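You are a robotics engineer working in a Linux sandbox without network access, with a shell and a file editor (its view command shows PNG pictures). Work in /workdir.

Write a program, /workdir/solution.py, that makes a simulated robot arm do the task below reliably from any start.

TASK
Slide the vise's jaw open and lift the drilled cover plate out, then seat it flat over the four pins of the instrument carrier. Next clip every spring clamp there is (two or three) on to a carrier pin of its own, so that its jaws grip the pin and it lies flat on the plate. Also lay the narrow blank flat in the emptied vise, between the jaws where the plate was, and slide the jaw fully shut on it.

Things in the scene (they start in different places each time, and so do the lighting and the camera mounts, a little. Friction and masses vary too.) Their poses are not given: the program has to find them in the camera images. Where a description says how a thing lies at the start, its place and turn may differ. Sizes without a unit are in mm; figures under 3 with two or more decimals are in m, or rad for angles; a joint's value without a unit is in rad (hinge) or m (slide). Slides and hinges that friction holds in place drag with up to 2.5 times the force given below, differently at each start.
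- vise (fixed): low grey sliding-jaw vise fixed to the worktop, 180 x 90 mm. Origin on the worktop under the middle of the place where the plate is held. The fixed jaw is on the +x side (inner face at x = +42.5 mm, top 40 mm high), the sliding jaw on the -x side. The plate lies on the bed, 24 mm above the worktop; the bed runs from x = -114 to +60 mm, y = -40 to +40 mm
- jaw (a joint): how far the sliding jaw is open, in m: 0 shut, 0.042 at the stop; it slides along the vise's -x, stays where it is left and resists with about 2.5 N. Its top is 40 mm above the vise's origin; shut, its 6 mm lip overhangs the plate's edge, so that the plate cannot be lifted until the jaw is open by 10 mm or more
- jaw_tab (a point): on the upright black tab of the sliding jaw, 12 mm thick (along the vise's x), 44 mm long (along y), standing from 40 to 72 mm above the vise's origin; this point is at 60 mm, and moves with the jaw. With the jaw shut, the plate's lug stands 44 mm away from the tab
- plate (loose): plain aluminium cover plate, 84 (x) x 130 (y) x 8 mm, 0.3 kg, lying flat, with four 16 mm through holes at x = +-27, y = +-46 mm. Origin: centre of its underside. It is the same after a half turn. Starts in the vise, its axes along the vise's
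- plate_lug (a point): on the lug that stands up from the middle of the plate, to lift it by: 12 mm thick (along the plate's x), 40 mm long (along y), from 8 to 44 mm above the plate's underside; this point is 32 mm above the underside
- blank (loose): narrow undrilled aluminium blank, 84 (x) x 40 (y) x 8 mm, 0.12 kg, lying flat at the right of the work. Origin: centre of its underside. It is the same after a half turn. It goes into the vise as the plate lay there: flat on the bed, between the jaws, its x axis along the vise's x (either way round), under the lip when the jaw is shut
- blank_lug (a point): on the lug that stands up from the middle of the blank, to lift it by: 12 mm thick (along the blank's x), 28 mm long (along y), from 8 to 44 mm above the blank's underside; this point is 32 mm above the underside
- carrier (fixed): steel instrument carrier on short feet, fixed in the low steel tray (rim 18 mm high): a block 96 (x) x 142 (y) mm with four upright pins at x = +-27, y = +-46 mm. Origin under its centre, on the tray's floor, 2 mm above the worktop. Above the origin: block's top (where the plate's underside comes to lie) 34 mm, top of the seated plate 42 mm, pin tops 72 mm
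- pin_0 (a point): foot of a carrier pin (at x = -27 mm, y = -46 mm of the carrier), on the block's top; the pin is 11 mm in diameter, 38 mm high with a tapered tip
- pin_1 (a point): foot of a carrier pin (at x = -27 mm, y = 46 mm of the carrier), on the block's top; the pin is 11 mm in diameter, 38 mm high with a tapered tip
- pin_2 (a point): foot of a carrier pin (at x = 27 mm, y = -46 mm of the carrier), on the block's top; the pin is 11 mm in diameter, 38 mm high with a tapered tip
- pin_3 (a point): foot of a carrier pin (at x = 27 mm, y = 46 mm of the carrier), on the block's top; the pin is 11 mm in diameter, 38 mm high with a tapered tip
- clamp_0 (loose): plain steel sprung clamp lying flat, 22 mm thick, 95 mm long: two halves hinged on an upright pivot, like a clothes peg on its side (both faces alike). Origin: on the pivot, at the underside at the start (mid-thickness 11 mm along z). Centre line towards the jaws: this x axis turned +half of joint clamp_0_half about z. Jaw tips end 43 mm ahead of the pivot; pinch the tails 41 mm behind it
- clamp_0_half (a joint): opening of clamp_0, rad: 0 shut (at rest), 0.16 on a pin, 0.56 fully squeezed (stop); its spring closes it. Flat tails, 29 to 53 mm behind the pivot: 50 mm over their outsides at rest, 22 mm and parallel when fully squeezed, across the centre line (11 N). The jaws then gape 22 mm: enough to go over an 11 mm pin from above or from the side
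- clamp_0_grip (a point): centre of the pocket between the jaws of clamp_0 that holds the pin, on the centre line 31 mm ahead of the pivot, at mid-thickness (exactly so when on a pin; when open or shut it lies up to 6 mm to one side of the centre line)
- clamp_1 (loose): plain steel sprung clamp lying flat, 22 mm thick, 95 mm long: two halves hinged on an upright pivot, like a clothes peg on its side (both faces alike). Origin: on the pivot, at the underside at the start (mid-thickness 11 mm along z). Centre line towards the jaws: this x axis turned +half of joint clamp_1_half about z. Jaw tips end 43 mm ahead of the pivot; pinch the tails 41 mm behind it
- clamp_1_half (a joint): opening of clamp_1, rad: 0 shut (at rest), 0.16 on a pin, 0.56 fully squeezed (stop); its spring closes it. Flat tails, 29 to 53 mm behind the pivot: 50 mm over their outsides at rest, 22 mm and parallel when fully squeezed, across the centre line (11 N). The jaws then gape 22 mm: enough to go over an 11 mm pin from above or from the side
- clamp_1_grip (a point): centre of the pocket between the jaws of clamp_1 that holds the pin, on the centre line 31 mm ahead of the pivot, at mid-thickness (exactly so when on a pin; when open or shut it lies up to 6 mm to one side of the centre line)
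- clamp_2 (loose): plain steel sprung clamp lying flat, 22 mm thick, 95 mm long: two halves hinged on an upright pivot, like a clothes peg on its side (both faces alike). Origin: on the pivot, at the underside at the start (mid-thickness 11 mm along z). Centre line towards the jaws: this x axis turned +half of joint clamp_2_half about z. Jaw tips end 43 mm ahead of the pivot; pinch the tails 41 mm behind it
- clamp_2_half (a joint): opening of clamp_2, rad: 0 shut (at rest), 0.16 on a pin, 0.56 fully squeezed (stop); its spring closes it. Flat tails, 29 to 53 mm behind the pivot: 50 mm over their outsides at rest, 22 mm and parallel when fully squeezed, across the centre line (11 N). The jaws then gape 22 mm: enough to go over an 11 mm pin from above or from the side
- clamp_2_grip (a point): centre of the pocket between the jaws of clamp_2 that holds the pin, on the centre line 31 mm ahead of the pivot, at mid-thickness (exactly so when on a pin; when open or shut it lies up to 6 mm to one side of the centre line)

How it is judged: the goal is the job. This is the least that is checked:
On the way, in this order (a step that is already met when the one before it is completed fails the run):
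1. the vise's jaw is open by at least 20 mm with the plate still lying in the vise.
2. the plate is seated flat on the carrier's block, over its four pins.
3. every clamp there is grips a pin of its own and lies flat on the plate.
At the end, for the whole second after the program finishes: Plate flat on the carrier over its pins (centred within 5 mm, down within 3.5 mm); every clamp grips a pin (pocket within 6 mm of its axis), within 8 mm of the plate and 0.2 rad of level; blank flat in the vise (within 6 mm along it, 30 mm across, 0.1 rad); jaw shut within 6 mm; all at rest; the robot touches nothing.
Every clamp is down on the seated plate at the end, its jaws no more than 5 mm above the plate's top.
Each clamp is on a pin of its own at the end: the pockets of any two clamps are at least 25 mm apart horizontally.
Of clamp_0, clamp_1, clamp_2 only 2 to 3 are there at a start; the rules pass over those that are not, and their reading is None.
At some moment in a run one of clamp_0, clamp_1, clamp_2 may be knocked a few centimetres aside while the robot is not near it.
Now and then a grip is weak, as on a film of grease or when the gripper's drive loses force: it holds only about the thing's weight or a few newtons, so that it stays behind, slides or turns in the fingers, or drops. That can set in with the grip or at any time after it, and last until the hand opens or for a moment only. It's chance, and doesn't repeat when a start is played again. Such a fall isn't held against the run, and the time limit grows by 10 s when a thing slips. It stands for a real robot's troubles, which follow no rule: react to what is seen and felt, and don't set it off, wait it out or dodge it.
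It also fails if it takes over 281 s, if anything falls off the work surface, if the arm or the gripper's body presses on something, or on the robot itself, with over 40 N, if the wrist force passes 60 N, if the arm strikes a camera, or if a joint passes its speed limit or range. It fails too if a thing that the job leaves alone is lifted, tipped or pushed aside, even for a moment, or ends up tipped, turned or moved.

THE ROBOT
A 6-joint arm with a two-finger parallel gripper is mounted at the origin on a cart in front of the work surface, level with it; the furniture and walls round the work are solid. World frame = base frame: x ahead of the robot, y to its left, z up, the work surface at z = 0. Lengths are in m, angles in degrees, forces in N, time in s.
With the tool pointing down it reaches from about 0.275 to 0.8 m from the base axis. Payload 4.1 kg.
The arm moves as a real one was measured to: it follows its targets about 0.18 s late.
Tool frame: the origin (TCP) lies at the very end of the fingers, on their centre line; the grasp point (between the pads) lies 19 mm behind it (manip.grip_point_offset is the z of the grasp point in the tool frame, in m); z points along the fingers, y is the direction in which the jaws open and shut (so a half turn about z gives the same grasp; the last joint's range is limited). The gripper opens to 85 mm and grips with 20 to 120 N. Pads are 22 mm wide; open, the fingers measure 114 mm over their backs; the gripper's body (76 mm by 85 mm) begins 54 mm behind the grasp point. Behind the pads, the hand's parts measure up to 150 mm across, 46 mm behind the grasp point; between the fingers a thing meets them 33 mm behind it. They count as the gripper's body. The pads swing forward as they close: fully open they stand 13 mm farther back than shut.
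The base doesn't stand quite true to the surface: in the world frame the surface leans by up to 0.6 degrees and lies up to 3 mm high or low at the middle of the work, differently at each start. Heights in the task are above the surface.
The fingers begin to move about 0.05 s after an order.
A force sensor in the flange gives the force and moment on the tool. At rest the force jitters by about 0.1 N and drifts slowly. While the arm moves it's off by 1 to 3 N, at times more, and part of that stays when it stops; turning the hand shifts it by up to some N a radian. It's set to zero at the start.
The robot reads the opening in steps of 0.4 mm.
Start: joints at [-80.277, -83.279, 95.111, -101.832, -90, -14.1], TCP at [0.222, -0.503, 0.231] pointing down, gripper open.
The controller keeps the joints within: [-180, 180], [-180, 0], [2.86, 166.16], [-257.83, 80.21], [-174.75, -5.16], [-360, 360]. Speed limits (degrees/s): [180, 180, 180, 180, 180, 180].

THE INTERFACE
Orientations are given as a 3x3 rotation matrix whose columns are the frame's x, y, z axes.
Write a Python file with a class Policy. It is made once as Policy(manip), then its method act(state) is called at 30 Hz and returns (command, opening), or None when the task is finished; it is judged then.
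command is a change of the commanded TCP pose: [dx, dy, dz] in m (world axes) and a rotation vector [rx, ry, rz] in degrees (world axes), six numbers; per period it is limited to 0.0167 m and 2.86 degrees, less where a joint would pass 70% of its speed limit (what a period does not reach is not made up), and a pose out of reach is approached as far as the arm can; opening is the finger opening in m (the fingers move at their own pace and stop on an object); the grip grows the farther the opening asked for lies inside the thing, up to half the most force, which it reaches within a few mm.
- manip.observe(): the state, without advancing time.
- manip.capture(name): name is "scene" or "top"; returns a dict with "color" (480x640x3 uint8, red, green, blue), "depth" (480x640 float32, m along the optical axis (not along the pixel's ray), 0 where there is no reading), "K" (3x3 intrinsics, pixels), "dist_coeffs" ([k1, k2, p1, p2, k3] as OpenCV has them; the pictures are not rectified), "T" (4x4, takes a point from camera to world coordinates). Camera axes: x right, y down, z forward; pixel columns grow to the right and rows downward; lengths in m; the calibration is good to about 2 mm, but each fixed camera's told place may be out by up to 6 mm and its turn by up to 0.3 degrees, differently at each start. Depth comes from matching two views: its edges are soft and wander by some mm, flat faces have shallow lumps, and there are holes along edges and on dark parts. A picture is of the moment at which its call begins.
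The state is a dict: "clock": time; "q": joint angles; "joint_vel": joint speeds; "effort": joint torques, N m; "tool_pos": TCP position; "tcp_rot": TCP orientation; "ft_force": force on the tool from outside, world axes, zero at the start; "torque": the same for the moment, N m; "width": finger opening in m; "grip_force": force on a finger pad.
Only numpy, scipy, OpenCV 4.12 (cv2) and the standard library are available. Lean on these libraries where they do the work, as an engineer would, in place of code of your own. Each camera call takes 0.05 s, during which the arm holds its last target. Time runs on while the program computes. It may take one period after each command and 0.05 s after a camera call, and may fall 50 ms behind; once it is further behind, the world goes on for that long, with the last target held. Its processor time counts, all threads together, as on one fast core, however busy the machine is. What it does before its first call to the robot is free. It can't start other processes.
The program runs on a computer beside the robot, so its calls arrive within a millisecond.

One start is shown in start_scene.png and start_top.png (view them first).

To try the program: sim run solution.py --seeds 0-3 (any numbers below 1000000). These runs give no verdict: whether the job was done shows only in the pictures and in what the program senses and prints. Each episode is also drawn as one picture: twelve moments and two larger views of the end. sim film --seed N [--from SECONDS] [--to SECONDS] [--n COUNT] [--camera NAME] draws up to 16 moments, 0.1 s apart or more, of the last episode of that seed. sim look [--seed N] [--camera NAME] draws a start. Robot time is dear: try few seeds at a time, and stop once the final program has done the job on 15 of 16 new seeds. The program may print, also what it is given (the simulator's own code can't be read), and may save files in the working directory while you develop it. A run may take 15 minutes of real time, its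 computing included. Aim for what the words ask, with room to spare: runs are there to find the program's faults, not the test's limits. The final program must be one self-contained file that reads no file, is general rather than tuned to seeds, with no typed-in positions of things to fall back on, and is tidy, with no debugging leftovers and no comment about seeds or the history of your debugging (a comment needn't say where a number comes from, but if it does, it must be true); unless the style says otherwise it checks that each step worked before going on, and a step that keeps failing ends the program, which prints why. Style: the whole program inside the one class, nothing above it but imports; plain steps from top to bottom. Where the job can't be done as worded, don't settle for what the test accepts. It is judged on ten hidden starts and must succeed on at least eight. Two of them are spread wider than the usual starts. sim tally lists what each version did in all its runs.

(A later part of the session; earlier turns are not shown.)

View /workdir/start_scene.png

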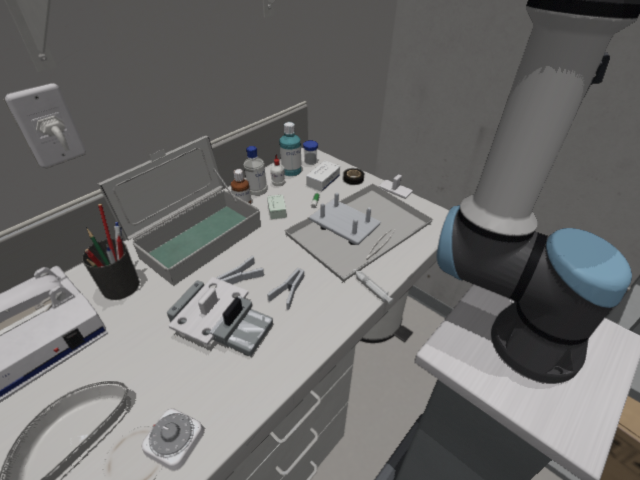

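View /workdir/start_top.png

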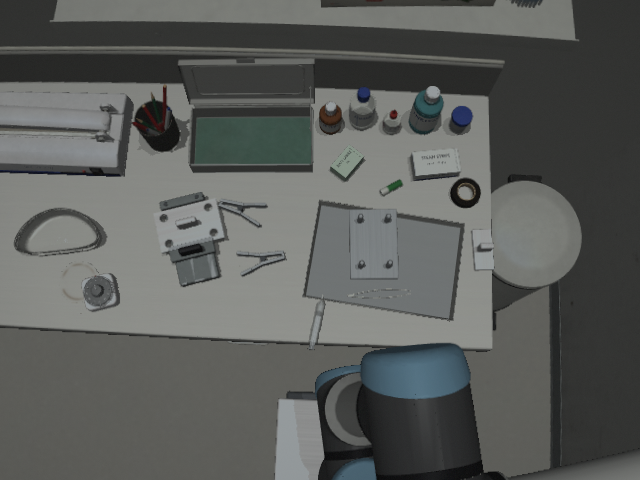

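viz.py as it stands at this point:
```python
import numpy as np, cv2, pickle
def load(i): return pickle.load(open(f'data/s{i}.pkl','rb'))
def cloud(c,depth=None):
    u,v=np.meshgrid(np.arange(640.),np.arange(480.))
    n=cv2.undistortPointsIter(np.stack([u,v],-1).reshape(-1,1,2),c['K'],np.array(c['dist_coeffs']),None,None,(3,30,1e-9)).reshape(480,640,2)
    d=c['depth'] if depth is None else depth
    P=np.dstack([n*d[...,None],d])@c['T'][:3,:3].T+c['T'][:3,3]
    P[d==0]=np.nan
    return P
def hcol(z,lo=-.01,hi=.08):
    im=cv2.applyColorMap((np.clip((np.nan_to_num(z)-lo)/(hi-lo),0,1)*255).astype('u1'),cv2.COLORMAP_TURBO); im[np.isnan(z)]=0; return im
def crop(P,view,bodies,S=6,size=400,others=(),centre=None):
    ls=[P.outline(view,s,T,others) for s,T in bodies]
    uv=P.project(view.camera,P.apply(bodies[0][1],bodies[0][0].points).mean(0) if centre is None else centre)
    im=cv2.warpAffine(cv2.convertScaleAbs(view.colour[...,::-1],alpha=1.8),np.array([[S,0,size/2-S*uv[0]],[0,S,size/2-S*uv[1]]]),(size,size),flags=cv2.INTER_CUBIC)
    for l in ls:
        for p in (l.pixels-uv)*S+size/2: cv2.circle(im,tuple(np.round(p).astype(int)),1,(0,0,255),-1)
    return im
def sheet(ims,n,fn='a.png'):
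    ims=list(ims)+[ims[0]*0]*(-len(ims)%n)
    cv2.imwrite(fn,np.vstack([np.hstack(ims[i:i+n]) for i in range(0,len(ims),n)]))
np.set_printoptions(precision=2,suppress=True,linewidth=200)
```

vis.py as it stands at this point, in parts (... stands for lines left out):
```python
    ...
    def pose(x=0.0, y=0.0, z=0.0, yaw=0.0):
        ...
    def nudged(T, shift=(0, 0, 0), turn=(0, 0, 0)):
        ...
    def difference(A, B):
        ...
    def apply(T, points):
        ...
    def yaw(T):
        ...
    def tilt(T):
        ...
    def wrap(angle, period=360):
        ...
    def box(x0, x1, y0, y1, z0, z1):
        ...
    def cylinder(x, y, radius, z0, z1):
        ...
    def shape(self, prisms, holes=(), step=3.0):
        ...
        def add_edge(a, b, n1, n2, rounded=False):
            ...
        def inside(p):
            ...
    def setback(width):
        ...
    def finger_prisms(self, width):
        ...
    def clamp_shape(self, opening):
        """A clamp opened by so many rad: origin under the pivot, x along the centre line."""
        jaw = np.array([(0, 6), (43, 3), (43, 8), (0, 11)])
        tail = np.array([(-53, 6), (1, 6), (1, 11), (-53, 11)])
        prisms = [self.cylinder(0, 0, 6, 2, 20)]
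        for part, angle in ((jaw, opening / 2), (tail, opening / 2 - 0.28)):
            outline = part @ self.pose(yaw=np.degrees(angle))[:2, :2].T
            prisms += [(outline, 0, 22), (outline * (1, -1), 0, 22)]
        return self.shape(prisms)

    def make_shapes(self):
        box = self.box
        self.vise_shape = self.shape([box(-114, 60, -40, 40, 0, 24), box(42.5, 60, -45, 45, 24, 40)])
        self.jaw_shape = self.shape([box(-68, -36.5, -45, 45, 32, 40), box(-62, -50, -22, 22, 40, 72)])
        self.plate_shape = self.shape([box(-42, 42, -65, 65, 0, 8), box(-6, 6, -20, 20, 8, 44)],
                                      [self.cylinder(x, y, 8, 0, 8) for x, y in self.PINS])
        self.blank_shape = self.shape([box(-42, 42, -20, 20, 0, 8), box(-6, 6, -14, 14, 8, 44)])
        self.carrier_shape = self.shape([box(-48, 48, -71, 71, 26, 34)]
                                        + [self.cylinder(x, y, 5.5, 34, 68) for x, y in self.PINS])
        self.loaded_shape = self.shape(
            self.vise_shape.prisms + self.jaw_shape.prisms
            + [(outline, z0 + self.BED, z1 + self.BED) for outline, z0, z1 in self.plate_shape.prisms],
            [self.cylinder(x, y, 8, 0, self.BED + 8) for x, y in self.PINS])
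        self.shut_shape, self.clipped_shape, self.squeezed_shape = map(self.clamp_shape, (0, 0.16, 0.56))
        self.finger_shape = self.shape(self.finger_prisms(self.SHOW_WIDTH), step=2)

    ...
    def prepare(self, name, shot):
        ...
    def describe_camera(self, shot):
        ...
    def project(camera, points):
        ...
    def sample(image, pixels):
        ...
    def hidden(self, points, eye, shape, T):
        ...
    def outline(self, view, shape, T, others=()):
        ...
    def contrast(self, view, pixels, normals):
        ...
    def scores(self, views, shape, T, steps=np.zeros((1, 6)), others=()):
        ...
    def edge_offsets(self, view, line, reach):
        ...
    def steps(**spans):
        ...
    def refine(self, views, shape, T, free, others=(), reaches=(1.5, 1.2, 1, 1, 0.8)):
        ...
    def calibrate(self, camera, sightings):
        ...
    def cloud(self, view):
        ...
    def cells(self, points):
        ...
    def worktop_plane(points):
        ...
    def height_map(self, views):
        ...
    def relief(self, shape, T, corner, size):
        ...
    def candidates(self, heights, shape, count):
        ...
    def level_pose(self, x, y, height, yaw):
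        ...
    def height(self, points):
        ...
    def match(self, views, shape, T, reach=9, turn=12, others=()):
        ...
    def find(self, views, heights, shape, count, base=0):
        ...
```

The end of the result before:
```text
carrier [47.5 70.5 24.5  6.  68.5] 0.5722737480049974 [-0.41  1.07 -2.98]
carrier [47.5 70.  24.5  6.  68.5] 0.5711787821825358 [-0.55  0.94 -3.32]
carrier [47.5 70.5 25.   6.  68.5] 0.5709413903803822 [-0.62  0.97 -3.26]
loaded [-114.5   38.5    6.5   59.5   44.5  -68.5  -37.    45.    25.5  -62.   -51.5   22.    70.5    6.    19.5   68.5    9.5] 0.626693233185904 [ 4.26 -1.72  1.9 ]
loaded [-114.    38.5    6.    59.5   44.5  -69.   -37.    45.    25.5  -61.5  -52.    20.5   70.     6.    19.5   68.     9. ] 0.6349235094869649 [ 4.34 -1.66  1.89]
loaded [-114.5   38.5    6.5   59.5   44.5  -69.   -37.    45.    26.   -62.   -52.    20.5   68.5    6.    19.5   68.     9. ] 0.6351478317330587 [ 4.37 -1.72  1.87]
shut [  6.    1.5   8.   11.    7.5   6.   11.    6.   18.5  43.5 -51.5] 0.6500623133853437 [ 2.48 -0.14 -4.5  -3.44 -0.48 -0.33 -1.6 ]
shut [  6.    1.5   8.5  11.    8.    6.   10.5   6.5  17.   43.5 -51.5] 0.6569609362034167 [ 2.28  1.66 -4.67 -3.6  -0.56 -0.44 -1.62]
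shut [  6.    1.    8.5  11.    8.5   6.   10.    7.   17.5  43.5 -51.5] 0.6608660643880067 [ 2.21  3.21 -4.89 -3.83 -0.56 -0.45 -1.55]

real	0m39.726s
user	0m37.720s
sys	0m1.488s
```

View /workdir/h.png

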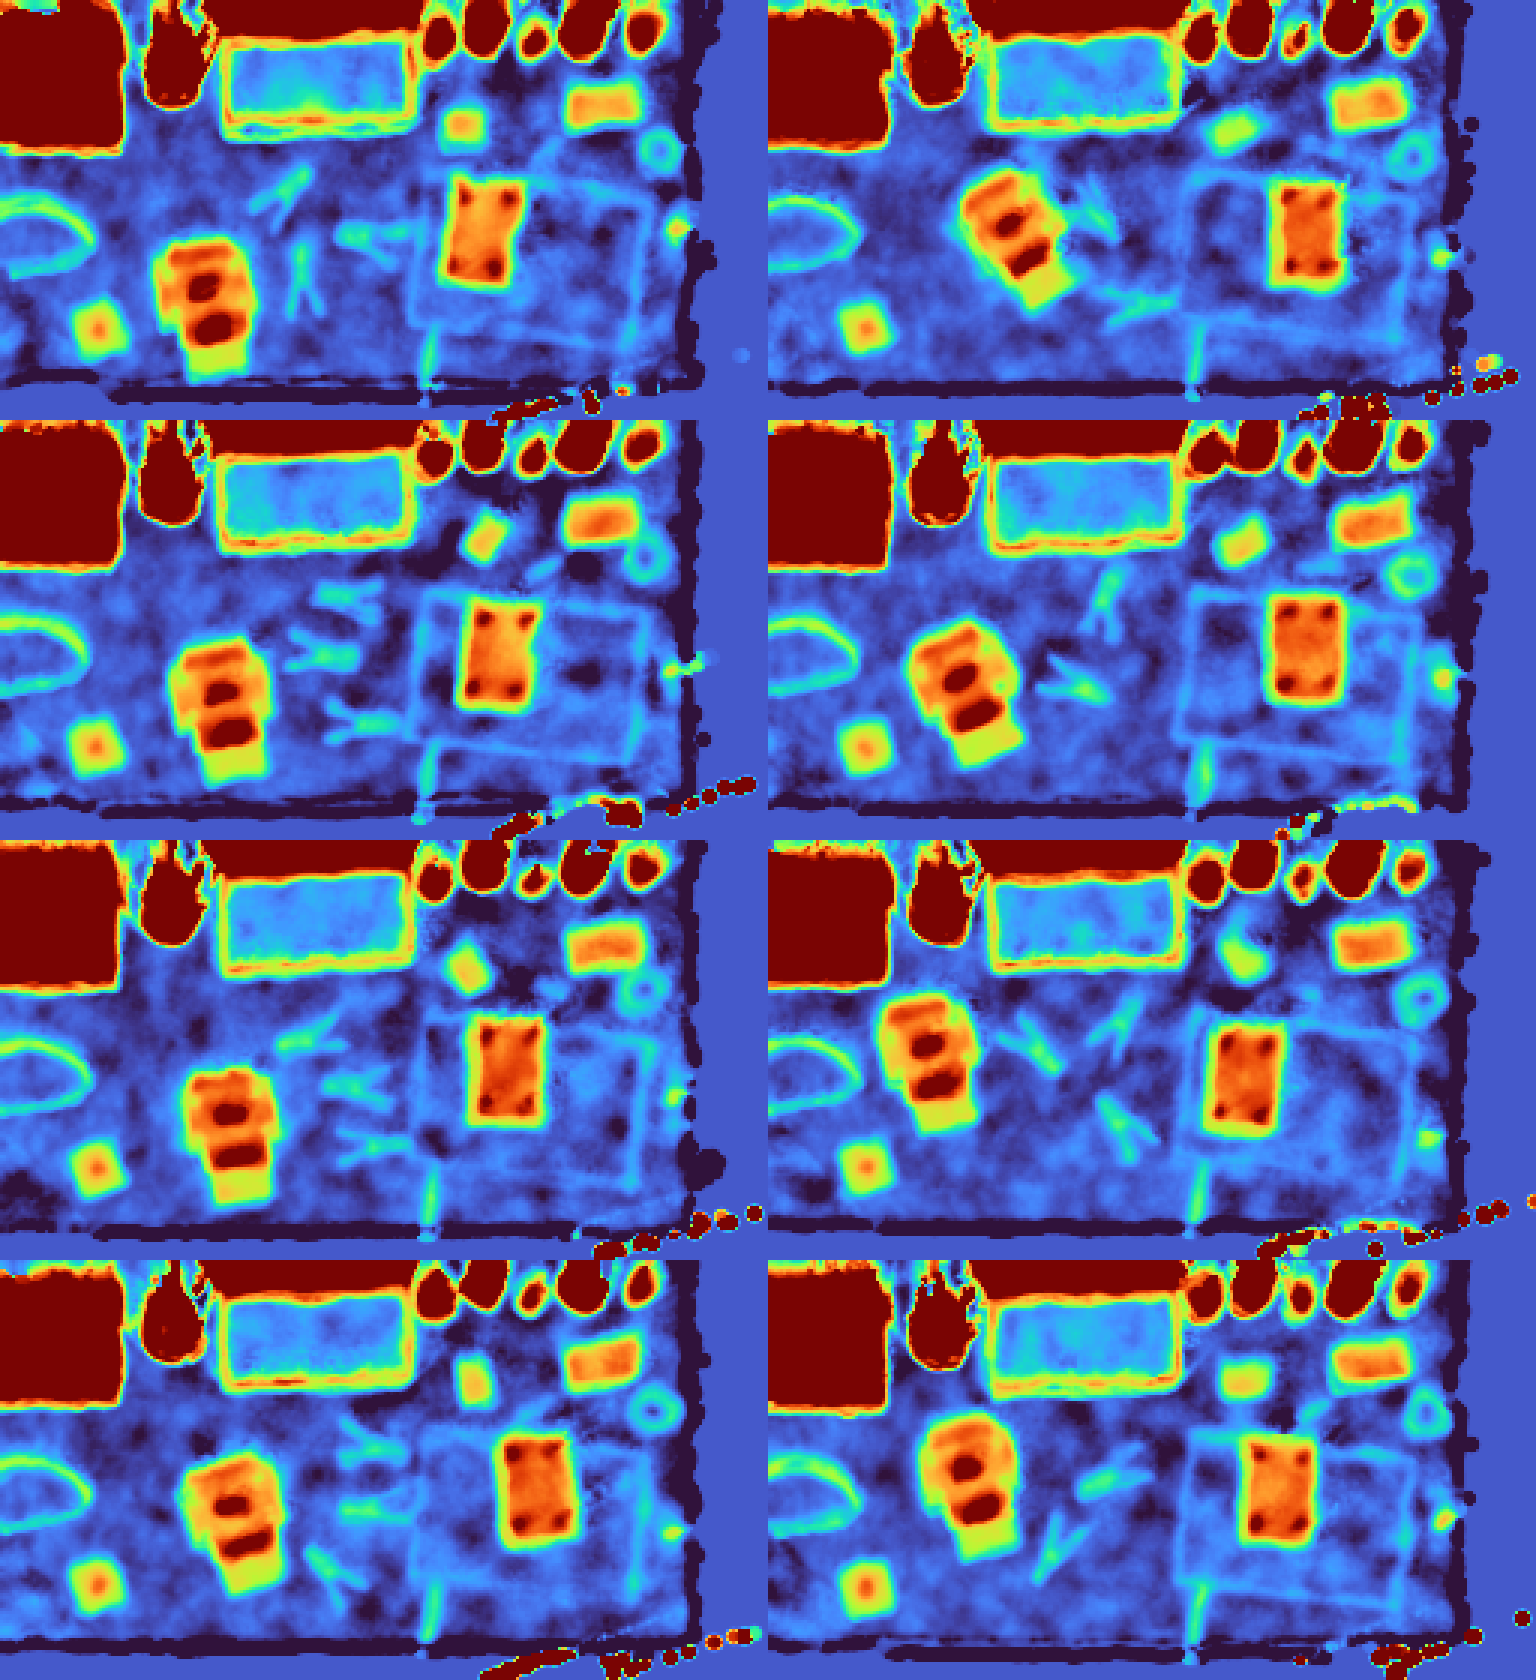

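```bash
cd /workdir; python3 - <<'E'
s=open('vis.py').read()
s=s.replace("[(0, 6), (43, 3), (43, 8), (0, 11)]","[(0, 6), (43, 2), (43, 8), (0, 11)]").replace("[(-53, 6), (1, 6), (1, 11), (-53, 11)]","[(-52, 7.5), (1, 6), (1, 10.5), (-52, 11)]").replace("self.cylinder(0, 0, 6, 2, 20)","self.cylinder(0, 0, 6.5, 4, 18)")
s=s.replace("box(-114, 60, -40, 40, 0, 24), box(42.5, 60, -45, 45, 24, 40)","box(-114, 60, -39, 39, 6, 24), box(42.5, 60, -45, 45, 24, 40)").replace("box(-68, -36.5, -45, 45, 32, 40), box(-62, -50, -22, 22, 40, 72)","box(-69, -36.5, -45, 45, 26, 40), box(-62, -51, -21, 21, 40, 70)").replace("box(-48, 48, -71, 71, 26, 34)","box(-47.5, 47.5, -70.5, 70.5, 25, 34)").replace("self.cylinder(x, y, 8,","self.cylinder(x, y, 8.7,")
open('vis.py','w').write(s)
E
cat > mot.py <<'E'
    # ------------------------------------------------------------------ moving

    def hand(self):
        T = np.eye(4)
        T[:3, :3], T[:3, 3] = self.state["tcp_rot"], 1000 * np.asarray(self.state["tool_pos"])
        return T

    def width(self):
        return 1000 * self.state["width"]

    def force(self):
        return np.array(self.state["ft_force"])

    def command(self, T):
        step = self.difference(T, self.target)
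        self.target = T
        return np.r_[step[:3] / 1000, step[3:]], self.opening / 1000

    def wait(self, seconds):
        for _ in range(round(30 * seconds)):
            yield self.command(self.target)

    def settle(self):
        for _ in range(20):
            yield self.command(self.target)
            if norm(self.difference(self.target, self.hand())) < 0.1:
                return

    def move(self, T, speed=350):
        """A smooth straight move, with this peak speed."""
        start, step = self.target, self.difference(T, self.target)
        length, angle = norm(step[:3]), norm(step[3:])
        seconds = max(1.57 * length / speed, 1.57 * angle / 70, np.sqrt(length / 250), np.sqrt(angle / 60), 0.1)
        for phase in np.linspace(0, np.pi, int(30 * seconds) + 2)[1:]:
            share = (1 - np.cos(phase)) / 2
            yield self.command(self.nudged(start, share * step[:3], share * step[3:]))

    def feel(self, shift, speed, limit):
        """Creep along the shift until something pushes back with the limit force. True if it did."""
        yield from self.settle()
        start, rest, length = self.target, self.force(), norm(shift)
        way = np.asarray(shift) / length
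        for i in range(int(30 * length / speed) + 9):
            yield self.command(self.nudged(start, way * min(length, i * speed / 30)))
            if (rest - self.force()) @ way > limit:
                yield self.command(self.nudged(start, way * (self.difference(self.hand(), start)[:3] @ way)))
                return True
        return False

    def fingers(self, opening):
        """Move the fingers and wait until they have stopped."""
        self.opening, widths = opening, []
        while len(widths) < 8 or (np.ptp(widths[-5:]) > 0.2 and len(widths) < 60):
            yield self.command(self.target)
            widths.append(self.width())

    def grasp_pose(self, T, x, z, yaw):
        """The hand pointing down at a point of T, the way round that spares the last joint."""
        options = [T @ self.pose(x, 0, z, yaw + half) @ np.diag([1, -1, -1, 1]) for half in (0, 180)]

        def cost(option):
            turn = self.wrap(self.yaw(option) - self.yaw(self.hand()))
            swing = np.degrees(np.arctan2(option[1, 3], option[0, 3]) - np.arctan2(*self.hand()[1::-1, 3]))
            return abs(turn) + 10 * max(0, abs(self.state["q"][5] - turn + swing) - 110)

        return min(options, key=cost)

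    def at_height(self, T, z):
        return self.nudged(T, (0, 0, z - T[2, 3]))

    def travel(self, T):
        """Take the empty hand to above T, clear of everything."""
        if self.target[2, 3] < self.CLEAR - 1:
            yield from self.move(self.at_height(self.target, self.CLEAR))
        yield from self.move(self.at_height(T, max(self.CLEAR, T[2, 3])), 450)

    def shoot(self):
        shots = {name: self.manip.capture(name) for name in ("top", "scene")}
        self.cameras = self.cameras or {name: self.describe_camera(shot) for name, shot in shots.items()}
        return [self.prepare(name, shot) for name, shot in shots.items()]

    def show_fingers(self, x, y, lean):
        """Hold the fingers where both cameras see the sides of the pads; returns the two views."""
        tip = np.array([x, y, self.CLEAR])
        heading = np.arctan2(y, x) + np.radians(lean)
        z = np.array([0.643 * np.cos(heading), 0.643 * np.sin(heading), -0.766])
        z /= norm(z)
        facing = sum((c.T[:3, 3] - tip) / norm(c.T[:3, 3] - tip) for c in self.cameras.values())
        across = np.cross(z, facing)
        across *= np.copysign(1 / norm(across), across @ self.target[:3, 1])
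        T = np.eye(4)
        T[:3] = np.c_[np.cross(across, z), across, z, tip]
        yield from self.move(T)
        yield from self.settle()
        return self.shoot(), self.hand()

E
cat > job4.py <<'E'
    CLEAR=125
    def __init__(self, manip):
        cv2.setNumThreads(1)
        self.manip, self.cameras = manip, None
        self.make_shapes(); self.job=self.run(); self.log=[]; self.n=0
    def act(self, state):
        self.state=state
        if hasattr(self,'target'): self.log.append(np.r_[state['clock'],self.target[:3,3],state['tool_pos']*1e3,state['ft_force'],state['torque'],self.width(),state['grip_force']])
        return next(self.job,None)
    def snap(self,tag,**k):
        import pickle
        pickle.dump(dict(V=self.shoot(),hand=self.hand(),w=self.width(),**k),open('/workdir/data/e4_%s.pkl'%tag,'wb')); np.save('/workdir/data/log.npy',self.log)
    def say(self,*a): print('%.2f'%self.state['clock'],*a,self.force(),self.state['torque'],self.width(),self.state['grip_force'])
    def run(self):
        np.set_printoptions(precision=2,suppress=True,linewidth=200)
        self.target=self.hand(); self.opening=40
        park=self.grasp_pose(self.pose(330,-400),0,220,-60)
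        yield from self.move(park); yield from self.settle()
        V=self.shoot(); S=[]
        for p in [(420,-80,50),(540,160,50),(460,420,50),(380,380,-175),(400,180,-175),(500,-80,-175)]:
            S.append((yield from self.show_fingers(*p)))
        for i,v in enumerate(V): print(self.calibrate(v.camera,[(s[i],h) for s,h in S]))
        H,self.plane=self.height_map(V)
        vise=self.find(V,H,self.loaded_shape,1)[0][0]; car=self.find(V,H,self.carrier_shape,2,2)[0][0]
        self.opening=0; dz=[]
        for T,x,z,v in((car,0,34,6),(vise,51,40,12)):
            g=self.grasp_pose(T,x,z+8,90)
            yield from self.travel(g); yield from self.move(g)
            hit=yield from self.feel((0,0,-20),v,4)
            dz.append(self.hand()[2,3]-g[2,3]+8); self.say('touch',hit,dz,T[:3,3]); yield from self.wait(.5)
        b=(dz[1]-dz[0])/(vise[1,3]-car[1,3]); print(self.plane*1e3,b*1e3); self.plane+=(0,b,dz[0]-b*car[1,3])
        vise=self.find(V,H,self.loaded_shape,1)[0][0]; car=self.find(V,H,self.carrier_shape,2,2)[0][0]
        for sh,T in((self.loaded_shape,vise),(self.carrier_shape,car)): print([self.difference(self.refine([v],sh,T,self.SLIDING),T) for v in V])
        clamps=[f[0] for f in self.find(V,H,self.shut_shape,6)[:3]]
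        self.snap('0',V0=V,S=S,vise=vise,car=car,clamps=clamps,plane=self.plane) if 0 else None
        g=self.grasp_pose(vise,-56,48,90)
        yield from self.travel(g); yield from self.fingers(34); yield from self.move(g); yield from self.settle(); self.say('at tab')
        yield from self.fingers(8); self.say('tab')
        self.say((yield from self.feel(-vise[:3,0]*36,30,20)))
        yield from self.fingers(34)
        g=self.grasp_pose(vise,0,24+14,90)
        yield from self.travel(g); yield from self.move(g); yield from self.settle(); self.say('at lug')
        yield from self.fingers(0); self.say('lug')
        held=inv(g)@vise@self.pose(z=24)
        yield from self.move(self.nudged(g,(0,0,65)))
        goal=min([car@self.pose(z=80,yaw=y)@inv(held) for y in(0,180)],key=lambda T:norm(self.difference(T,self.target)[3:]))
        yield from self.move(goal); yield from self.settle(); self.say('hover'); self.snap('plate',held=held,car=car,vise=vise,V0=V,plane=self.plane)
        hit=yield from self.feel(-car[:3,2]*50,12,8); self.say('seat',hit,(inv(car)@self.hand()@held)[:3,3])
        yield from self.move(self.nudged(self.target,(0,0,6))); c=self.target
        for ax in(0,1):
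            for sg in(1,-1):
                yield from self.feel(car[:3,ax]*sg*6,4,4); self.say('side',ax,sg,(inv(car)@self.hand()@held)[:3,3]); yield from self.move(c)
        yield from self.feel(-car[:3,2]*10,12,5)
        yield from self.fingers(34)
        for i,(T,pin,d) in enumerate(zip(clamps,[(27,46),(27,-46),(-27,-46)],[45,-135-5,135])):
            g=self.grasp_pose(T,-41,3,0)
            yield from self.travel(g); yield from self.fingers(62); yield from self.move(self.nudged(g,(0,0,25)))
            hit=yield from self.feel((0,0,-25),25,8); self.say('at clamp',hit)
            yield from self.fingers(0); self.say('clamp'); held=inv(g)@T
            yield from self.move(self.nudged(g,(0,0,95)))
            goal=car@self.pose(*pin,92,d+180)@self.pose(-31)@inv(held)
            yield from self.move(goal); yield from self.settle(); self.say('hover'); self.snap('cl%d'%i,held=held)
            yield from self.move(self.nudged(goal,(0,0,-15)))
            hit=yield from self.feel(-car[:3,2]*38,14,4); self.say('down',hit,(inv(car)@self.hand()@held)[:3,3])
            yield from self.fingers(56); self.say('let go')
        yield from self.travel(self.grasp_pose(self.pose(330,-400),0,220,-60)); yield from self.wait(3); self.snap('end')
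E
cat head.py job4.py mot.py vis.py > exp4.py; time sim run exp4.py --seeds 0
```

```text
seed 0: ran (92.97 s, 0.97 s of it while the program computed)
  peaks (forces smoothed over 0.04 s; joint_speed as a share of its limit): {'wrist_N': 33.41, 'joint_speed': 0.6}
  printed:
    0.5161415769587012
    0.5983169241151458
    19.16 touch True [np.float64(-5.372957933222082)] [463.42  25.67   9.14] [ -3.31 -10.05  14.53] [-0.06  1.8   0.09] 0.0 7.134157960972516
    25.12 touch True [np.float64(-5.372957933222082), np.float64(-4.943350112101847)] [388.47 391.87   9.07] [-7.41 -6.82 20.76] [-1.71  2.39  0.  ] 0.0 10.40874610946048
    [   0.96    5.42 6592.97] 1.1731498716041393
    [array([ 0.07,  0.93,  0.  , -0.  ,  0.  , -0.59]), array([-0.02, -0.33,  0.  ,  0.  ,  0.  ,  0.07])]
    [array([ 0.54, -0.78,  0.  , -0.  , -0.  , -0.08]), array([-1.68,  2.61,  0.  , -0.  ,  0.  , -0.57])]
    28.97 at tab [1.51 0.05 0.43] [-0.01 -0.05 -0.01] 34.10399999999999 0.0
    29.33 tab [-1.62 -1.84  4.74] [-0.44  0.83 -0.21] 10.975999999999999 59.84820485115051
    31.47 False [ 5.49  7.84 -4.89] [ 1.88 -1.02 -0.23] 10.975999999999999 58.697256445884705
    34.20 at lug [ 1.48 -0.26  0.11] [-0.02 -0.04 -0.01] 34.10399999999999 0.0
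    34.57 lug [ 1.82 -0.51  2.77] [0.01 0.   0.  ] 10.975999999999999 58.70774567127228
    37.47 hover [-6.3  -1.65 -2.46] [-0.08  0.22  0.05] 10.975999999999999 58.3733206987381
    42.30 seat True [-0.04  0.15 33.89] [-24.22  -0.78  28.17] [0.56 4.61 0.06] 10.975999999999999 62.89931058883667
    44.50 side 0 1 [ 4.3   0.2  39.78] [-7.48 -7.18 -3.64] [-1.42  0.48  0.18] 10.975999999999999 58.399749398231506
    45.93 side 0 -1 [-1.3   0.21 39.77] [-5.5   3.25 -2.91] [ 1.1  -0.05  0.15] 10.975999999999999 58.647379875183105
    47.77 side 1 1 [ 0.06  3.11 39.94] [-0.69 -2.52 -6.  ] [-0.19 -1.4   0.12] 10.975999999999999 58.31910789012909
    49.57 side 1 -1 [ 0.1  -2.5  39.58] [-12.96  -1.21  -0.36] [0.16 1.94 0.15] 10.975999999999999 59.135650992393494
    56.03 at clamp False [-3.21 -0.    0.43] [-0.01  0.11  0.02] 61.936 0.0
    56.53 clamp [-4.8   1.65 14.41] [0.31 0.4  0.04] 19.599999999999998 60.59525012969971
    58.70 hover [-1.61  0.73 -0.5 ] [0.05 0.07 0.01] 19.599999999999998 59.08817231655121
    62.20 down True [48.95 67.88 42.24] [-6.27  3.82  8.58] [ 0.52  1.   -0.12] 19.599999999999998 59.85508382320404
    62.67 let go [-2.45  0.08  0.2 ] [0.01 0.08 0.  ] 56.056 0.0
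    67.23 at clamp False [ 4.36 -2.41  0.74] [-0.08 -0.15  0.01] 61.936 0.0
    67.73 clamp [ 0.63 -3.23 18.37] [-0.22  0.75  0.14] 19.992 57.458563009276986
    70.03 hover [-0.91  0.75 -0.49] [0.   0.04 0.01] 19.599999999999998 57.84139707684517
    73.53 down True [  3.02 -66.08  42.3 ] [-2.06 -1.21  5.98] [-0.19  0.51  0.08] 19.599999999999998 58.6286723613739
    74.00 let go [-1.08  0.69 -0.3 ] [0.01 0.05 0.01] 56.056 0.0
    78.70 at clamp False [-7.73 -2.94  0.22] [-0.11  0.27  0.07] 61.936 0.0
    79.20 clamp [-11.94  -5.02  18.87] [-0.65  1.23 -0.02] 19.599999999999998 58.72446298599243
    81.83 hover [-8.55 -6.38 -0.37] [-0.23  0.32  0.1 ] 19.599999999999998 58.58791530132294
    85.33 down True [-49.21 -24.11  42.28] [-14.96  -8.57  10.84] [-0.34  1.75  0.28] 19.599999999999998 59.70274329185486
    85.80 let go [-8.22 -7.13  0.25] [-0.25  0.29  0.1 ] 56.056 0.0
seed 0 drawn, picture: /workdir/pics/film_14_0.png
1 run

real	3m31.272s
user	0m0.053s
sys	0m0.026s
```

```bash
cd /workdir; export OPENBLAS_NUM_THREADS=1; cat > t4.py <<'E'
from viz import *
exec(open('exp4.py').read())
P=Policy(None);L=lambda t:pickle.load(open(f'data/e4_{t}.pkl','rb'))
ims=[]
for t,sh in(('plate',P.plate_shape),('cl0',P.squeezed_shape),('cl1',P.squeezed_shape),('cl2',P.squeezed_shape)):
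    d=L(t);T=d['hand']@d['held'];hs=P.shape(P.finger_prisms(d['w'])+[P.box(-18,18,-45,45,-65,-36),P.box(-38,38,-68,68,-150,-65)],step=50);O=[(hs,d['hand'])]
    R=d['hand'][:3,:3].T;free=np.zeros((3,6));free[0,:3]=R[0];free[1,:3]=R[2];free[2,3:]=R[1]
    T2=P.refine(d['V'][1:],sh,T,free,O);print(t,P.difference(inv(T)@T2,np.eye(4)),P.scores(d['V'][1:],sh,T2,others=O))
    ims+=[crop(P,d['V'][1],[(sh,T)],6,480,O)]
d=L('end');p=L('plate');car=p['car'];B=[(P.plate_shape,car@P.pose(z=34))]
for pin,a in zip([(27,46),(27,-46),(-27,-46)],[45,-140,135]):
    T=car@P.pose(*pin,42,a+180)@P.pose(-31);T2=P.refine(d['V'],P.clipped_shape,T,np.eye(6),B[:1]);B.append((P.clipped_shape,T))
    print(P.difference(inv(T)@T2,np.eye(4)),P.scores(d['V'],P.clipped_shape,T),P.scores(d['V'],P.clipped_shape,T2))
a=np.hstack(ims)
b=np.hstack([crop(P,v,B,7,960) for v in d['V']])
cv2.imwrite('a.png',np.vstack([a,b]))
l=np.load('data/log.npy')
for a,b in((18.9,19.7),(24.9,25.6),(40,42.8)): print(l[(l[:,0]>a)&(l[:,0]<b)][::1 if a<30 else 3,[0,3,6,7,8,9]])
print(l[(l[:,0]>29)&(l[:,0]<32)][::4,[0,1,4,7,8,9]])
E
python3 t4.py
```

View /workdir/a.png

```text
plate [-0.   -0.   -0.46 -0.34  0.   -0.  ] [0.53]
cl0 [-2.16 -0.    2.3   0.   -0.35  0.  ] [0.31]
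cl1 [-9.01  0.   -8.23  0.    9.04 -0.  ] [0.51]
cl2 [ 5.84  0.    0.12 -0.    3.62 -0.  ] [0.61]
[ 2.21  0.23 -1.58 -0.57 -3.73  0.78] [0.53] [0.55]
[ 0.88  1.41  1.66  2.39  4.44 -1.19] [0.56] [0.58]
[ 2.05  0.47  0.37 -1.31  1.72  0.18] [0.58] [0.63]
[[ 18.93  37.94  39.     3.86 -11.57   0.17]
 [ 18.96  37.74  38.8    3.94 -11.7    0.19]
 [ 18.99  37.54  38.61   3.66 -11.81  -0.12]
 [ 19.02  37.34  38.41   3.86 -11.75  -0.13]
 [ 19.06  37.14  38.2    3.72 -11.75   0.3 ]
 [ 19.09  36.94  38.01   3.83 -11.83  -0.1 ]
 [ 19.12  36.74  37.83   0.57 -10.96   8.23]
 [ 19.16  37.83  37.77  -3.31 -10.05  14.53]
 [ 19.19  37.83  37.75  -4.83  -9.72  16.85]
 [ 19.23  37.83  37.79  -2.88 -10.17  13.28]
 [ 19.26  37.83  37.82  -1.44 -10.28   9.33]
 [ 19.29  37.83  37.84  -0.27 -10.88   6.77]
 [ 19.32  37.83  37.86   0.89 -10.49   5.02]
 [ 19.36  37.83  37.87   1.   -10.89   3.68]
 [ 19.39  37.83  37.87   1.89 -10.65   3.55]
 [ 19.43  37.83  37.88   2.17 -10.81   2.93]
 [ 19.46  37.83  37.88   2.24 -10.87   2.74]
 [ 19.49  37.83  37.89   2.76 -11.27   2.33]
 [ 19.52  37.83  37.89   2.86 -11.25   2.13]
 [ 19.56  37.83  37.89   2.87 -10.97   2.29]
 [ 19.59  37.83  37.89   2.65 -10.93   1.92]
 [ 19.62  37.83  37.89   2.96 -10.85   1.79]
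 [ 19.66  37.83  37.89   2.64 -10.62   1.96]
 [ 19.69  38.49  37.89   3.05 -11.02   1.94]]
[[24.93 43.97 46.08  1.04 -0.07  0.15]
 [24.96 43.57 45.68  0.94 -0.16  0.  ]
 [24.99 43.17 45.28  1.31 -0.81  0.09]
 [25.02 42.77 44.87  1.77 -0.62 -0.21]
 [25.06 42.37 44.48  1.39 -0.7   0.85]
 [25.09 41.97 44.3  -4.52 -4.38 14.71]
 [25.12 44.3  44.22 -7.41 -6.82 20.76]
 [25.16 44.3  44.21 -8.78 -7.88 23.06]
 [25.19 44.3  44.29 -6.58 -6.05 16.84]
 [25.23 44.3  44.33 -4.56 -4.85 12.2 ]
 [25.26 44.3  44.37 -3.45 -3.81  9.  ]
 [25.29 44.3  44.39 -2.31 -3.19  7.55]
 [25.32 44.3  44.41 -1.87 -2.29  5.9 ]
 [25.36 44.3  44.42 -1.07 -2.14  4.57]
 [25.39 44.3  44.44 -0.72 -1.95  4.12]
 [25.43 44.3  44.44 -0.41 -1.58  3.29]
 [25.46 44.3  44.45 -0.64 -1.4   3.11]
 [25.49 44.3  44.46  0.22 -1.06  3.07]
 [25.52 44.3  44.46  0.18 -1.23  2.89]
 [25.56 44.3  44.45 -0.1  -1.04  2.63]
 [25.59 44.3  44.46  0.24 -1.13  3.26]]
[[ 40.03  76.56  78.48  -6.42  -1.43  -3.17]
 [ 40.13  75.36  77.27  -6.67  -1.72  -3.05]
 [ 40.23  74.16  76.08  -6.36  -2.13  -2.72]
 [ 40.33  72.96  74.88  -6.22  -1.86  -3.11]
 [ 40.43  71.76  73.68  -6.8   -1.58  -2.16]
 [ 40.53  70.56  72.48  -6.15  -1.71  -2.36]
 [ 40.63  69.36  71.28  -6.64  -1.55  -2.05]
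 [ 40.73  68.16  70.08  -6.87  -2.06  -2.24]
 [ 40.83  66.96  68.88  -6.83  -1.46  -2.93]
 [ 40.93  65.76  67.68  -6.95  -1.57  -2.24]
 [ 41.03  64.56  66.48  -6.9   -1.62  -2.38]
 [ 41.13  63.36  65.28  -6.27  -1.69  -2.55]
 [ 41.23  62.16  64.08  -6.21  -2.22  -2.85]
 [ 41.33  60.96  62.88  -6.21  -1.75  -2.69]
 [ 41.43  59.76  61.68  -6.09  -1.62  -3.11]
 [ 41.53  58.56  60.48  -6.59  -1.73  -2.73]
 [ 41.63  57.36  59.28  -6.62  -1.41  -2.96]
 [ 41.73  56.16  58.08  -6.8   -1.63  -2.61]
 [ 41.83  54.96  56.88  -6.56  -2.15  -2.58]
 [ 41.93  53.76  55.68  -6.34  -2.18  -2.38]
 [ 42.03  52.56  54.49  -6.64  -2.08  -2.98]
 [ 42.13  51.36  53.29  -6.13  -2.34  -2.96]
 [ 42.23  50.16  52.09  -6.33  -1.87  -2.2 ]
 [ 42.33  52.31  51.64 -27.25  -0.65  32.31]
 [ 42.43  57.16  52.    -6.04  -2.07  -3.01]
 [ 42.53  57.73  54.26  -6.99  -1.95  -2.74]
 [ 42.63  57.73  56.29  -6.4   -2.08  -2.94]
 [ 42.73  57.73  57.11  -6.26  -1.75  -3.41]]
[[ 29.03 335.14 335.13   1.23  -0.19   0.36]
 [ 29.17 335.14 335.09  -8.24  -2.25   2.41]
 [ 29.3  335.14 335.03  -1.22  -1.53   4.27]
 [ 29.43 335.14 335.04  -1.61  -1.78   4.74]
 [ 29.57 335.14 335.04  -1.55  -1.95   4.53]
 [ 29.7  335.14 335.04  -1.39  -1.68   4.37]
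 [ 29.83 335.14 335.04  -1.68  -1.7    4.39]
 [ 29.97 335.14 335.04  -1.3   -1.36   4.74]
 [ 30.1  333.17 335.02  -0.41  -1.29   4.01]
 [ 30.23 329.23 333.91   6.88   2.36  -2.91]
 [ 30.37 325.29 330.64   7.24   2.8   -3.4 ]
 [ 30.5  321.35 326.84   7.23   3.42  -4.01]
 [ 30.63 317.41 322.92   6.27   3.55  -4.37]
 [ 30.77 313.47 318.97   6.25   4.54  -4.27]
 [ 30.9  309.53 315.01   6.58   4.98  -4.48]
 [ 31.03 305.59 311.05   6.42   5.31  -5.37]
 [ 31.17 301.65 307.08   6.65   6.52  -5.39]
 [ 31.3  299.68 303.15   6.19   7.35  -5.5 ]
 [ 31.43 299.68 300.8    5.98   7.13  -5.03]
 [ 31.57 299.68 299.93   1.24  -0.74   0.09]
 [ 31.7  299.68 299.73   1.71  -0.25  -0.  ]
 [ 31.83 299.68 299.69   1.62  -0.25   0.06]
 [ 31.97 299.68 299.63   1.41  -0.5   -0.4 ]]
```

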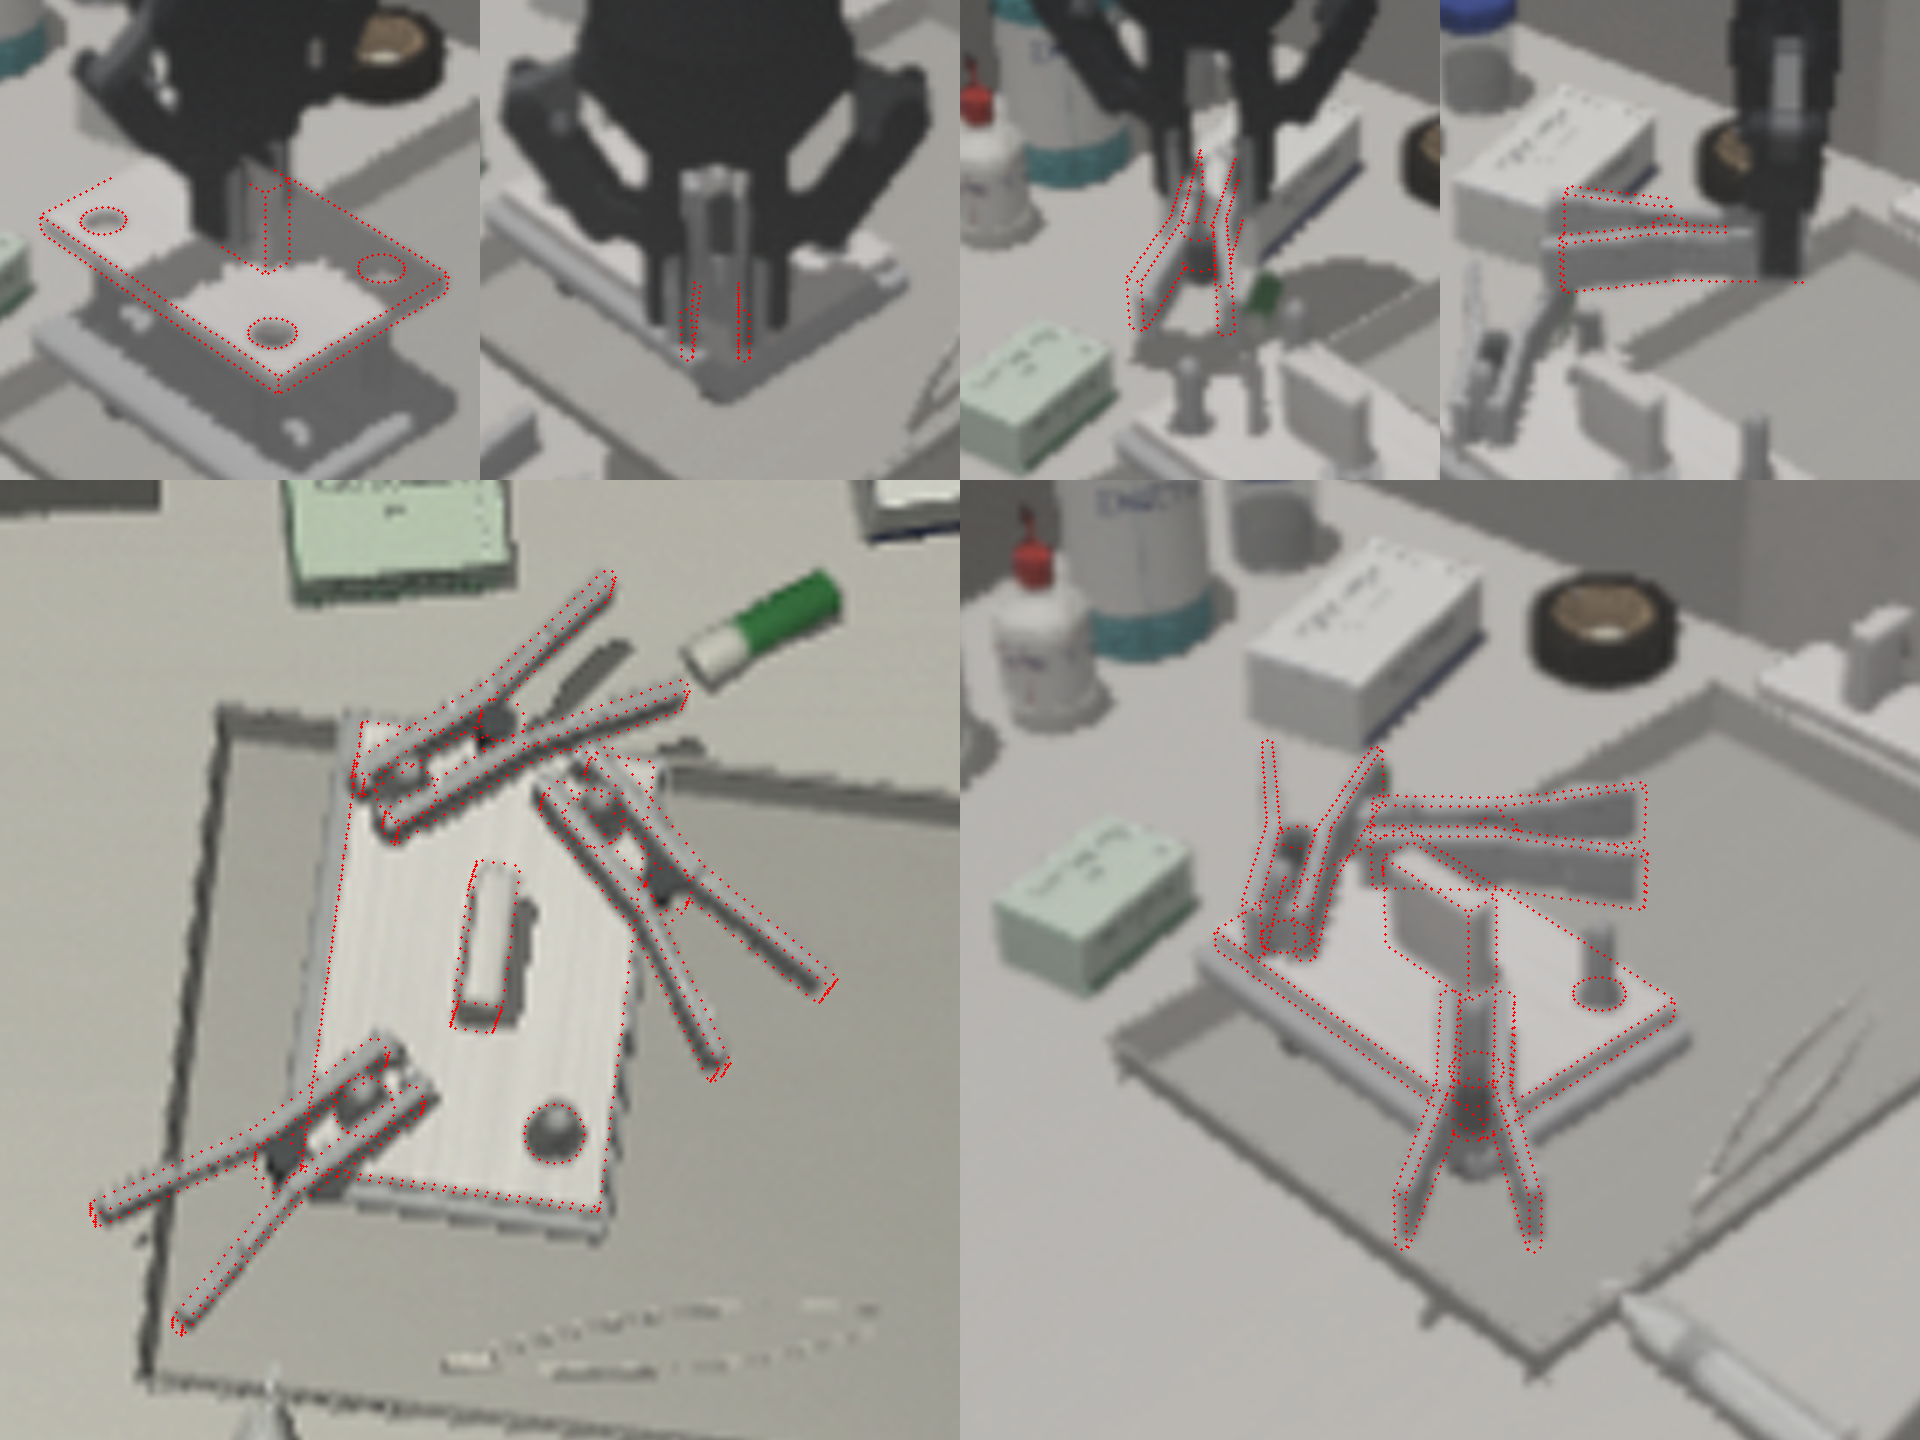

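```bash
cd /workdir; export OPENBLAS_NUM_THREADS=1; cat > t5.py <<'E'
from viz import *
exec(open('exp4.py').read())
P=Policy(None);p=pickle.load(open('data/e4_plate.pkl','rb'));V=p['V0'];P.plane=p['plane']
def back(v,u,w,z):
    c=v.camera;r=c.T[:3,:3]@P.sample(c.rays,np.array([[[u,w]]]))[0,0];return c.T[:3,3]+r*(z-c.T[2,3])/r[2]
C=np.array([back(V[0],130+u/4-.4,160+w/4-.4,19) for u,w in((792,172),(1374,242),(1346,628),(748,555))]);print(C,norm(C-np.roll(C,1,0),axis=1))
T=P.level_pose(*C.mean(0)[:2],0,np.degrees(np.arctan2(*(C[0]-C[3])[1::-1])))
def tray(p):
    a,b,t=p;return P.shape([P.box(s*a,s*(a-t),-b,b,0,18) for s in(1,-1)]+[P.box(-a,a,s*b,s*(b-t),0,18) for s in(1,-1)])
q=np.array([norm(C[0]-C[3])/2,norm(C[0]-C[1])/2,2]).round()
for it in range(4):
    T,s=P.match(V,tray(q),T,3,2)
    for i in range(3):
        ds=[-1.5,-.5,0,.5,1.5] if i<2 else [-.3,0,.3];q[i]+=ds[np.argmax([P.scores(V,tray(q+np.eye(3)[i]*d),T)[0] for d in ds])]
    print(q,s,T[:3,3],P.yaw(T))
sh=tray(q)
for i in range(8):
    d=load(i);P.cameras={n:P.describe_camera(d[n][0]) for n in('top','scene')}
    H,_=P.height_map([P.prepare(n,d[n][0]) for n in P.cameras]);print(np.array(P.candidates(np.clip(H,0,9),sh,2)))
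E
python3 t5.py
```

```text
[[ 547.44   96.45   19.  ]
 [ 511.12 -200.86   19.  ]
 [ 313.78 -177.8    19.  ]
 [ 351.09  118.81   19.  ]] [197.61 299.53 198.68 298.94]
[ 99.5 150.    2. ] 0.6215777297577565 [430.69 -39.39   1.33] -6.7381647035640055
[ 99.5 150.    2. ] 0.6220140472927022 [430.69 -39.36   1.33] -6.79361943317157
[ 99.5 150.    2. ] 0.6223821507755514 [430.7  -39.35   1.33] -6.80607950556323
[ 99.5 150.    2. ] 0.6225420009259248 [430.68 -39.34   1.33] -6.81031231566634
[[440.   -52.     0.     0.4 ]
 [224.    -4.    90.     0.38]]
[[440.   -40.     0.     0.51]
 [228.   -56.     0.     0.43]]
[[ 436.    -48.      0.      0.41]
 [ 424.   -220.      0.      0.38]]
[[444.   -56.     0.     0.39]
 [532.   200.    90.     0.37]]
[[552.   192.    90.     0.37]
 [392.    -4.    90.     0.35]]
[[436.   -44.     0.     0.45]
 [440.    40.     0.     0.42]]
[[448.   -16.     0.     0.37]
 [448.   -60.     0.     0.34]]
[[220.     0.    90.     0.4 ]
 [420.   -52.     0.     0.37]]
```

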